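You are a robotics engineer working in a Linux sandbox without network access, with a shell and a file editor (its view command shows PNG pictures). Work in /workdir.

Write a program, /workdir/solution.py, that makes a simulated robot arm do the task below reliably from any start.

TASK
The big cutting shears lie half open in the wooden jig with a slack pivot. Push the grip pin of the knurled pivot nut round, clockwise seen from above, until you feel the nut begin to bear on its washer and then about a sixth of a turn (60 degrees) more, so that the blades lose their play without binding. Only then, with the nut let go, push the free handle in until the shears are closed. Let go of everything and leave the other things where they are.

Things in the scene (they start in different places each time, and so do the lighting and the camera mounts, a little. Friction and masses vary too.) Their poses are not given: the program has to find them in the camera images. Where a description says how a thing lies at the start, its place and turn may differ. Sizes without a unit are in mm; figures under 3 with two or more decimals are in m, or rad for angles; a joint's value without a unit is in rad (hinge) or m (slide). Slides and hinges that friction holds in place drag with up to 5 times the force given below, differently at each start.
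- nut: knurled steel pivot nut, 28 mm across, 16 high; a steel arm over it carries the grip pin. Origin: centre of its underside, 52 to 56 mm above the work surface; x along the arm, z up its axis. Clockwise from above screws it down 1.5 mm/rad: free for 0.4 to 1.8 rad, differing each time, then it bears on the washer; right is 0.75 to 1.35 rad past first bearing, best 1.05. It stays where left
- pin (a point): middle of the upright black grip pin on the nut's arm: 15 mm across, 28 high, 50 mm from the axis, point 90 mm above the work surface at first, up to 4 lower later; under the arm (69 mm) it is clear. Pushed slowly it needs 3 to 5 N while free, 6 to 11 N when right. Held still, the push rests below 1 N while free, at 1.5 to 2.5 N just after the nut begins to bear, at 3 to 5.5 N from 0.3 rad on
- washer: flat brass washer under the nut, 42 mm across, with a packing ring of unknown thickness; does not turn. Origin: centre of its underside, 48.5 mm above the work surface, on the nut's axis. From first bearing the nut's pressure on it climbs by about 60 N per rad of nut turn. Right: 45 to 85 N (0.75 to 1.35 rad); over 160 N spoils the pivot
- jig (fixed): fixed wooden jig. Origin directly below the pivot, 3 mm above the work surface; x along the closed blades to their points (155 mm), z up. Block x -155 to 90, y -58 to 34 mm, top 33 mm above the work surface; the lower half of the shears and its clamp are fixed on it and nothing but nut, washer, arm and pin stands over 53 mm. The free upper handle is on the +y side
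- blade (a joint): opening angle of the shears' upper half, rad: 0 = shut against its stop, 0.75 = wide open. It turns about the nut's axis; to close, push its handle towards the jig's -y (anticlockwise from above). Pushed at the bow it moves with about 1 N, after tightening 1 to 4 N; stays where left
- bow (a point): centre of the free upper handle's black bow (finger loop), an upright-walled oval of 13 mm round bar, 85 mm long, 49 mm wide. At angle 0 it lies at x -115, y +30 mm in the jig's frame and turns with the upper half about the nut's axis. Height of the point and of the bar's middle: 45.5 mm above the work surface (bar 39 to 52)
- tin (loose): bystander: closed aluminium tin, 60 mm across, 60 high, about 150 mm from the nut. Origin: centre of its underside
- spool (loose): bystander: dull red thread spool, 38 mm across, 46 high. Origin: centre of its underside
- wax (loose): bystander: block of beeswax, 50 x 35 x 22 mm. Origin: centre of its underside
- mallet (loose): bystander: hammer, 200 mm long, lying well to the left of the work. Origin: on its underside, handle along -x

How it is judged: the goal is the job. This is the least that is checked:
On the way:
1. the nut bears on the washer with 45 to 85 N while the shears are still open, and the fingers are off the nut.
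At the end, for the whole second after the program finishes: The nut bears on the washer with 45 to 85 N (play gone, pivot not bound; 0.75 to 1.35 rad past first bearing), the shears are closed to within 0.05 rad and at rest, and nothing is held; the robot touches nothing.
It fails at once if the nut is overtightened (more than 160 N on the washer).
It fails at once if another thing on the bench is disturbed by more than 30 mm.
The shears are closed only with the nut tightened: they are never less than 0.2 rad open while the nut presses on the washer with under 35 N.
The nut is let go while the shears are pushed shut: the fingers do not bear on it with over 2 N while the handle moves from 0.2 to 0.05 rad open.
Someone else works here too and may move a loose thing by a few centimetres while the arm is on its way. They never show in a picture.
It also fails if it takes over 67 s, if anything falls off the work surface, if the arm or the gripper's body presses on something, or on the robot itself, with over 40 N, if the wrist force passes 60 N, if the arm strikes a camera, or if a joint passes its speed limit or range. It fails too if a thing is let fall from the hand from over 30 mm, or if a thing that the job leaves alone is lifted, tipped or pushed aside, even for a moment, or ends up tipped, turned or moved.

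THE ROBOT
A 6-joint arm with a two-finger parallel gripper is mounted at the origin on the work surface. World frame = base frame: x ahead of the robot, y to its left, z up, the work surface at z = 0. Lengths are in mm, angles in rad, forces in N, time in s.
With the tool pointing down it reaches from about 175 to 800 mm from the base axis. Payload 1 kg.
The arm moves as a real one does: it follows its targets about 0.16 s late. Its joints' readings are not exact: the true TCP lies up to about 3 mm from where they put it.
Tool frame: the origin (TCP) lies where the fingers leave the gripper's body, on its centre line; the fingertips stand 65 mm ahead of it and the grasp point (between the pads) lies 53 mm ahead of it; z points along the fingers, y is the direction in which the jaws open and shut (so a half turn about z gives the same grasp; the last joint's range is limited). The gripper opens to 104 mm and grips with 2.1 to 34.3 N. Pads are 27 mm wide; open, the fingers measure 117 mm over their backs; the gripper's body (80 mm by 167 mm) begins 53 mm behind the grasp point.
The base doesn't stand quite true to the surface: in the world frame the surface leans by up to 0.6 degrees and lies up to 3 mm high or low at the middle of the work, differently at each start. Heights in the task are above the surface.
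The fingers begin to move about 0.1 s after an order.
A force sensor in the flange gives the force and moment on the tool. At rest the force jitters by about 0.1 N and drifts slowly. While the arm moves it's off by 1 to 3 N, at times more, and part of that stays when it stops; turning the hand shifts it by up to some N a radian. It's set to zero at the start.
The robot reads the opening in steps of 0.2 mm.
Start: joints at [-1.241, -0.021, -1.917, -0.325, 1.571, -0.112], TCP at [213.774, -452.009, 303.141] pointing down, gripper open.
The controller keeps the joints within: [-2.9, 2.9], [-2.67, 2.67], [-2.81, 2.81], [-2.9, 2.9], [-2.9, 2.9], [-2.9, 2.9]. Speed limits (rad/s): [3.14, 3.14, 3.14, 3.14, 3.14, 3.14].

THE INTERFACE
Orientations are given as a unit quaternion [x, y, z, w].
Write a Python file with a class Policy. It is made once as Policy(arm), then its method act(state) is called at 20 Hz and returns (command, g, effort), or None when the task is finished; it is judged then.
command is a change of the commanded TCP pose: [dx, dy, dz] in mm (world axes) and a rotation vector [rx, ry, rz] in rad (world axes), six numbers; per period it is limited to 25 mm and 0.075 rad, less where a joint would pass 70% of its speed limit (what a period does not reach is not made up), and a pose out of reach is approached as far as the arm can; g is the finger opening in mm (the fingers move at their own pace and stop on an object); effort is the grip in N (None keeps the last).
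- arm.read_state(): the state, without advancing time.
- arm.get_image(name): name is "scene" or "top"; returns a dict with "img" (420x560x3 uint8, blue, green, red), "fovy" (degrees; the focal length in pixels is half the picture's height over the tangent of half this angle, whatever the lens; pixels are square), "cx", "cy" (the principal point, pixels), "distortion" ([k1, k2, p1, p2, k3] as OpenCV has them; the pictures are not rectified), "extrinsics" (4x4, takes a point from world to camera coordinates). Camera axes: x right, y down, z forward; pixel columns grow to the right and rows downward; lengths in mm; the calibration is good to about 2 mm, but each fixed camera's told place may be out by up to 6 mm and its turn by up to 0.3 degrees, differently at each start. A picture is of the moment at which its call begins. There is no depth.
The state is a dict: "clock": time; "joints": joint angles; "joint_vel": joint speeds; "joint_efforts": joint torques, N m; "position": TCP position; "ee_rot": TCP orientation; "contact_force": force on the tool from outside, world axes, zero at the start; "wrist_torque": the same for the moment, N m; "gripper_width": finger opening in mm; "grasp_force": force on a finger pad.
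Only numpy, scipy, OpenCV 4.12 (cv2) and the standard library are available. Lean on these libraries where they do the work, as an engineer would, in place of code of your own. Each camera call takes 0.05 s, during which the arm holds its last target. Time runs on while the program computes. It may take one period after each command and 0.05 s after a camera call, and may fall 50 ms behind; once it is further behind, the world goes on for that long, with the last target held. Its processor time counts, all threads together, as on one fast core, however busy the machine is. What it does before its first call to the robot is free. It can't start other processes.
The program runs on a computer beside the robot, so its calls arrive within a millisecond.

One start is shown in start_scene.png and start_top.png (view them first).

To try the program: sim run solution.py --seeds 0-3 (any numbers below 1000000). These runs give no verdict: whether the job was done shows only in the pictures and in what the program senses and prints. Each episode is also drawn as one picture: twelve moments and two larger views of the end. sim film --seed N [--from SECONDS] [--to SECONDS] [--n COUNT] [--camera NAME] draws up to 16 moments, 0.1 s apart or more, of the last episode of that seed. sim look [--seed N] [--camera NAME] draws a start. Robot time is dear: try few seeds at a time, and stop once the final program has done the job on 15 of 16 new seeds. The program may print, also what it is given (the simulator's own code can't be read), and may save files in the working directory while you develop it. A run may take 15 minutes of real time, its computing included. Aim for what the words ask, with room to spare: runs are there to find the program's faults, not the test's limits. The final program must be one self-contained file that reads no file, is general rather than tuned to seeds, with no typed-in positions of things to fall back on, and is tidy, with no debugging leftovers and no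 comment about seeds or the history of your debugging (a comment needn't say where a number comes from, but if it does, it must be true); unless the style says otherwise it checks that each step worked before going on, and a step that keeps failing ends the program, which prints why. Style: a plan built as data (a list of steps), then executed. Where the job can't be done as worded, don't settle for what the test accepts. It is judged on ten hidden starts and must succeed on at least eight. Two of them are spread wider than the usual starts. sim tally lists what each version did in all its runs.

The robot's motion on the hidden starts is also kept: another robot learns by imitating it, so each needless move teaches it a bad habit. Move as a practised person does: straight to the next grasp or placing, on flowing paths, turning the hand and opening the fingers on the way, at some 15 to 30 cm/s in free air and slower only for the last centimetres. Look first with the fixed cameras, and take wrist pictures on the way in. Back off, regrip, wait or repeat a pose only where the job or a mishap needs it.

View /workdir/start_scene.png

View /workdir/start_top.png

```bash
cd /workdir; ls -la; sim --help; sim run --help; sim look --help; sim film --help; nproc; python3 -V
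```

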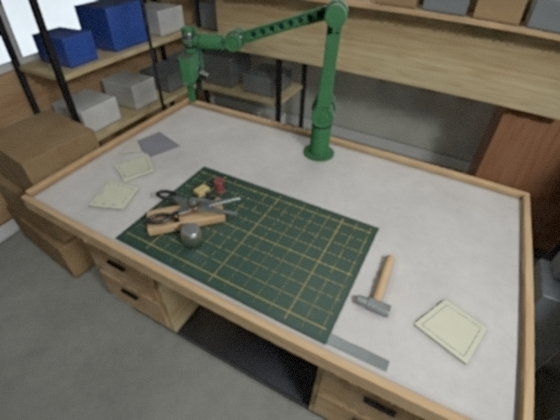

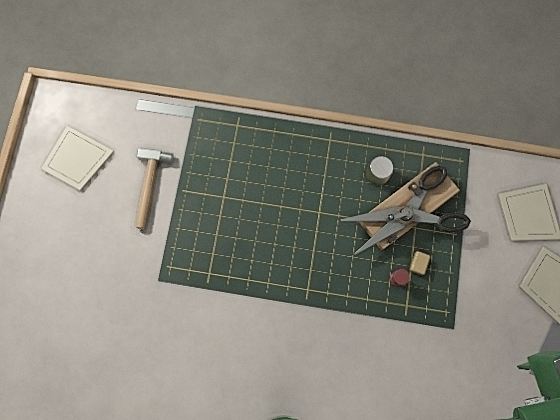

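```text
total 652
drwxr-xr-x  3 agent agent   4096 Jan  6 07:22 .
drwxr-xr-x 23 root  root    4096 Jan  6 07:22 ..
drwxr-xr-x  2 agent agent   4096 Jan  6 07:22 pics
-rw-r--r--  1 agent agent 319678 Jan  1  1970 start_scene.png
-rw-r--r--  1 agent agent 331639 Jan  1  1970 start_top.png
usage: sim [-h] {run,look,film,tally} ...

positional arguments:
  {run,look,film,tally}

options:
  -h, --help            show this help message and exit
usage: sim run [-h] [--seeds SEEDS] [--film] program

positional arguments:
  program

options:
  -h, --help     show this help message and exit
  --seeds SEEDS
  --film
usage: sim look [-h] [--seed SEED] [--camera CAMERA]

options:
  -h, --help       show this help message and exit
  --seed SEED
  --camera CAMERA
usage: sim film [-h] [--seed SEED] [--from START] [--to STOP] [--n N]
                [--camera CAMERA]

options:
  -h, --help       show this help message and exit
  --seed SEED
  --from START
  --to STOP
  --n N
  --camera CAMERA
4
Python 3.13.15
```

```bash
cd /workdir; ls pics; mkdir -p data; cat > grab.py <<'E'
import numpy as np, cv2, pickle, os, time
class Policy:
    def __init__(s, arm):
        s.arm=arm
    def act(s, st):
        d={'state':st}
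        for n in ('top','scene'):
            d[n]=[s.arm.get_image(n) for _ in range(3)]
        k=len(os.listdir('/workdir/data'))
        pickle.dump(d,open('/workdir/data/%03d.pkl'%k,'wb'))
        print(k,st)
        for n in ('top','scene'):
            print({a:b for a,b in d[n][0].items() if a!='img'})
        return None
E
time sim run grab.py --seeds 0-1; ls data pics; sim look --seed 2 --camera top; sim tally
```

```text
seed 0: ran (1.6 s)
  peaks (forces smoothed over 0.04 s; joint_speed as a share of its limit): {'wrist_N': 0.01, 'joint_speed': 0.0}
  printed:
    0 {'clock': 0.0, 'joints': array([-1.23871656, -0.02056317, -1.92027165, -0.32021463,  1.57237654,
           -0.11184657]), 'joint_vel': array([ 6.34419741e-04, -5.07868525e-04, -7.64233276e-04, -9.52236545e-04,
            3.14939930e-04, -7.38540351e-05]), 'joint_efforts': array([ 2.46242122e-04, -1.03931436e+01,  9.11287509e+00, -1.84150847e+00,
           -7.30220864e-03,  1.17268076e-02]), 'position': array([ 214.37848062, -449.90379534,  300.4275141 ]), 'ee_rot': array([ 0.8454154 , -0.53409106, -0.00290043, -0.00333517]), 'contact_force': array([0., 0., 0.]), 'wrist_torque': array([-8.46614613e-05, -1.19121381e-03,  7.20577621e-04]), 'grasp_force': 0.0, 'gripper_width': 103.66799999999999}
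    {'fovy': 43.194245148321194, 'cx': 275.85352204152747, 'cy': 211.6156019219498, 'distortion': array([-0.07264946,  0.        ,  0.        ,  0.        ,  0.        ]), 'extrinsics': array([[-2.28895959e-02, -9.99707228e-01, -7.84382616e-03,
             8.70156679e+01],
           [-9.74097551e-01,  2.40673811e-02, -2.24843774e-01,
             5.22740653e+02],
           [ 2.24966726e-01,  2.49406872e-03, -9.74363255e-01,
             1.19777181e+03],
           [ 0.00000000e+00,  0.00000000e+00,  0.00000000e+00,
             1.00000000e+00]])}
    {'fovy': 63.199000220755245, 'cx': 278.292352881392, 'cy': 208.72726032750646, 'distortion': array([-0.068256,  0.      ,  0.      ,  0.      ,  0.      ]), 'extrinsics': array([[-4.72841235e-01,  8.81054261e-01,  1.28279497e-02,
             1.57812506e+02],
           [ 6.05131766e-01,  3.35273478e-01, -7.22085342e-01,
            -2.80753471e+02],
           [-6.40497238e-01, -3.33669125e-01, -6.91685046e-01,
             1.44635224e+03],
           [ 0.00000000e+00,  0.00000000e+00,  0.00000000e+00,
             1.00000000e+00]])}
seed 1: ran (1.6 s)
  peaks (forces smoothed over 0.04 s; joint_speed as a share of its limit): {'wrist_N': 0.01, 'joint_speed': 0.0}
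  printed:
    1 {'clock': 0.0, 'joints': array([-1.24291019, -0.02056465, -1.91655361, -0.32012886,  1.56909467,
           -0.11195968]), 'joint_vel': array([-1.08622728e-04, -8.46930565e-05, -5.08648933e-04, -4.61926863e-04,
            3.33151094e-04,  8.12686360e-04]), 'joint_efforts': array([  0.10949265, -10.47409028,  10.16043142,  -1.87322973,
             0.04779964,   0.02739661]), 'position': array([ 212.3570631, -451.8473746,  302.2845137]), 'ee_rot': array([ 0.84433219, -0.53581342, -0.0025061 , -0.00092403]), 'contact_force': array([0., 0., 0.]), 'wrist_torque': array([0.01380685, 0.00920403, 0.00520257]), 'grasp_force': 0.0, 'gripper_width': 103.66799999999999}
    {'fovy': 43.194245148321194, 'cx': 275.85352204152747, 'cy': 211.6156019219498, 'distortion': array([-0.07264946,  0.        ,  0.        ,  0.        ,  0.        ]), 'extrinsics': array([[-3.72744451e-02, -9.99263990e-01, -9.06055744e-03,
             1.10382146e+02],
           [-9.73882594e-01,  3.83568159e-02, -2.23788848e-01,
             5.17478669e+02],
           [ 2.23971671e-01,  4.82314068e-04, -9.74595536e-01,
             1.22008365e+03],
           [ 0.00000000e+00,  0.00000000e+00,  0.00000000e+00,
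             1.00000000e+00]])}
    {'fovy': 63.199000220755245, 'cx': 278.292352881392, 'cy': 208.72726032750646, 'distortion': array([-0.068256,  0.      ,  0.      ,  0.      ,  0.      ]), 'extrinsics': array([[-4.39239580e-01,  8.98312684e-01,  1.01446460e-02,
             1.32328351e+02],
           [ 6.02516285e-01,  3.02945247e-01, -7.38375449e-01,
            -2.86867934e+02],
           [-6.66365303e-01, -3.18211408e-01, -6.74313564e-01,
             1.42382539e+03],
           [ 0.00000000e+00,  0.00000000e+00,  0.00000000e+00,
             1.00000000e+00]])}
2 run
data:
000.pkl
001.pkl

pics:
picture: /workdir/pics/look_1.png
version 1, grab.py: 2 runs, on seeds 0-1; peak wrist force 0 N, highest fall 0 mm, largest shift of a thing to be left alone 0 mm
The program as it stands hasn't run.

real	0m5.348s
user	0m0.048s
sys	0m0.008s
```

```bash
cd /workdir; sed -i '/print/d; /for n in (.top.,.scene.):$/{x;s/^/x/;/xx/{x;d};x}' grab.py; cat grab.py; sim run grab.py --seeds 2-15 | grep -c ran; ls data; cat > crops.py <<'E'
import pickle,glob,cv2,numpy as np
T=[]
for f in sorted(glob.glob('data/*.pkl')):
    d=pickle.load(open(f,'rb'))
    T.append(d['top'][0]['img'])
cv2.imwrite('m.png',np.vstack([np.hstack(T[i:i+4]) for i in range(0,16,4)]))
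E
python3 crops.py
```

View /workdir/m.png

```text
import numpy as np, cv2, pickle, os, time
class Policy:
    def __init__(s, arm):
        s.arm=arm
    def act(s, st):
        d={'state':st}
        for n in ('top','scene'):
            d[n]=[s.arm.get_image(n) for _ in range(3)]
        k=len(os.listdir('/workdir/data'))
        pickle.dump(d,open('/workdir/data/%03d.pkl'%k,'wb'))
        return None
14
000.pkl
001.pkl
002.pkl
003.pkl
004.pkl
005.pkl
006.pkl
007.pkl
008.pkl
009.pkl
010.pkl
011.pkl
012.pkl
013.pkl
014.pkl
015.pkl
```

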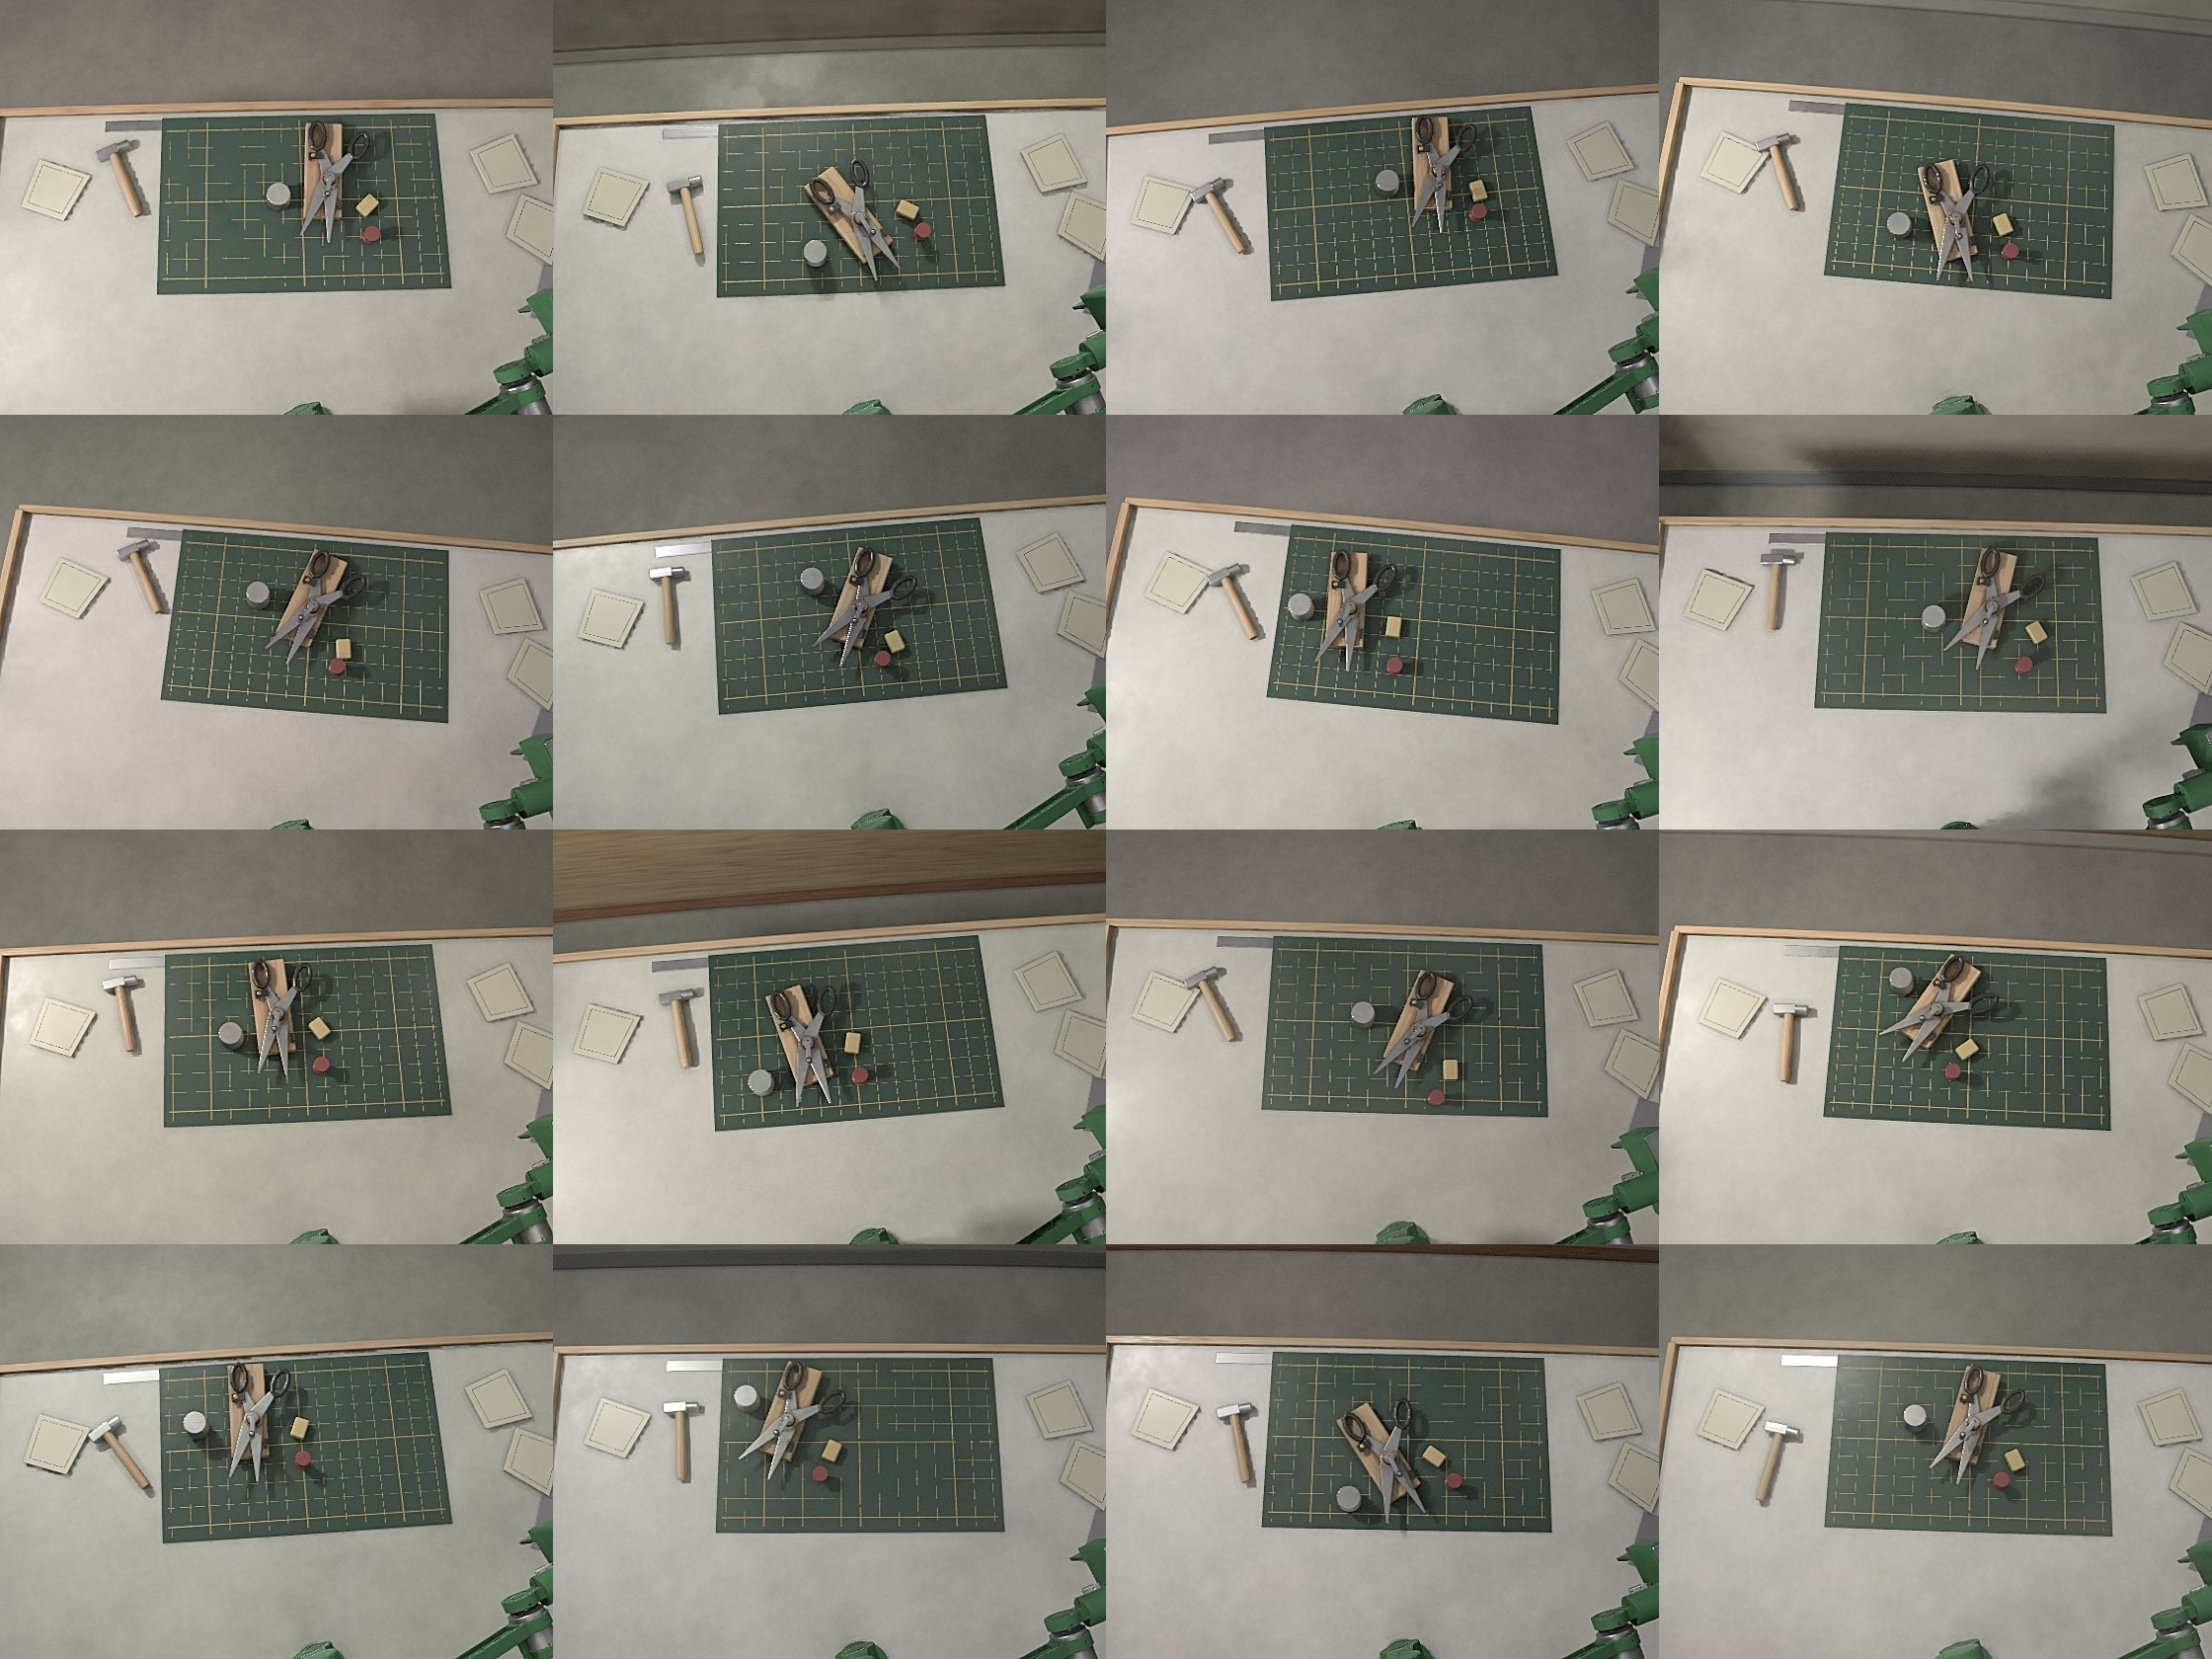

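```bash
cd /workdir; cat > vis.py <<'E'
import pickle,glob,cv2,numpy as np
def load(i): return pickle.load(open('data/%03d.pkl'%i,'rb'))
def proj(c,P):
    E=c['extrinsics'];f=210/np.tan(np.radians(c['fovy'])/2)
    q=P@E[:3,:3].T+E[:3,3];x=q[...,:2]/q[...,2:]
    r=(x**2).sum(-1,keepdims=True)
    return x*(1+c['distortion'][0]*r)*f+[c['cx'],c['cy']]
def ortho(c,img,o,yaw,z,xs,ys):
    X,Y=np.meshgrid(xs,ys)
    P=np.stack([o[0]+np.cos(yaw)*X-np.sin(yaw)*Y,o[1]+np.sin(yaw)*X+np.cos(yaw)*Y,X*0+z],-1)
    u=proj(c,P).astype(np.float32)
    return cv2.remap(img,u[...,0],u[...,1],cv2.INTER_CUBIC)
def avg(d,n): return np.mean([c['img'] for c in d[n]],0).astype(np.uint8)
if __name__=='__main__':
    cs=[(330,172),(308,215),(338,175),(298,222),(315,190),(310,195)]
    T=[];S=[]
    for i,(u,v) in enumerate(cs):
        d=load(i);im=avg(d,'top')
        T.append(cv2.resize(im[v-70:v+70,u-55:u+55],None,fx=6,fy=6,interpolation=cv2.INTER_CUBIC))
        print(np.std(d['top'][0]['img'].astype(float)-d['top'][1]['img']), np.linalg.inv(d['top'][0]['extrinsics'])[:3,3],np.linalg.inv(d['scene'][0]['extrinsics'])[:3,3])
        S.append(cv2.resize(avg(d,'scene')[160:320,150:370],None,fx=4,fy=4,interpolation=cv2.INTER_CUBIC))
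    cv2.imwrite('m.png',np.vstack([np.hstack(T[:3]),np.hstack(T[3:])]))
    cv2.imwrite('s.png',np.vstack([np.hstack(S[:2]),np.hstack(S[2:4]),np.hstack(S[4:])]))
E
python3 vis.py
```

View /workdir/m.png

View /workdir/s.png

```text
2.7965848572175935 [ 241.73333987   71.42186839 1285.28236003] [1170.89772118  437.69089814  795.6678409 ]
2.9363307776772247 [ 234.81372723   89.86360619 1305.89416009] [1179.75428886  421.11052202  746.94610856]
3.069958238580859 [ 233.13261136   97.02519989 1308.01073025] [1188.69299307  442.8702029   779.99320438]
2.932076049414029 [ 235.48788175   85.54181427 1304.86915336] [1181.54032045  430.58353302  783.51535045]
2.934079832342324 [ 232.75757944   78.35598782 1311.74129865] [1191.4284281   459.28533578  776.17940437]
3.0927303612107413 [ 234.19787622   89.86913385 1294.00144668] [1177.23125686  423.22510829  778.94048671]
```

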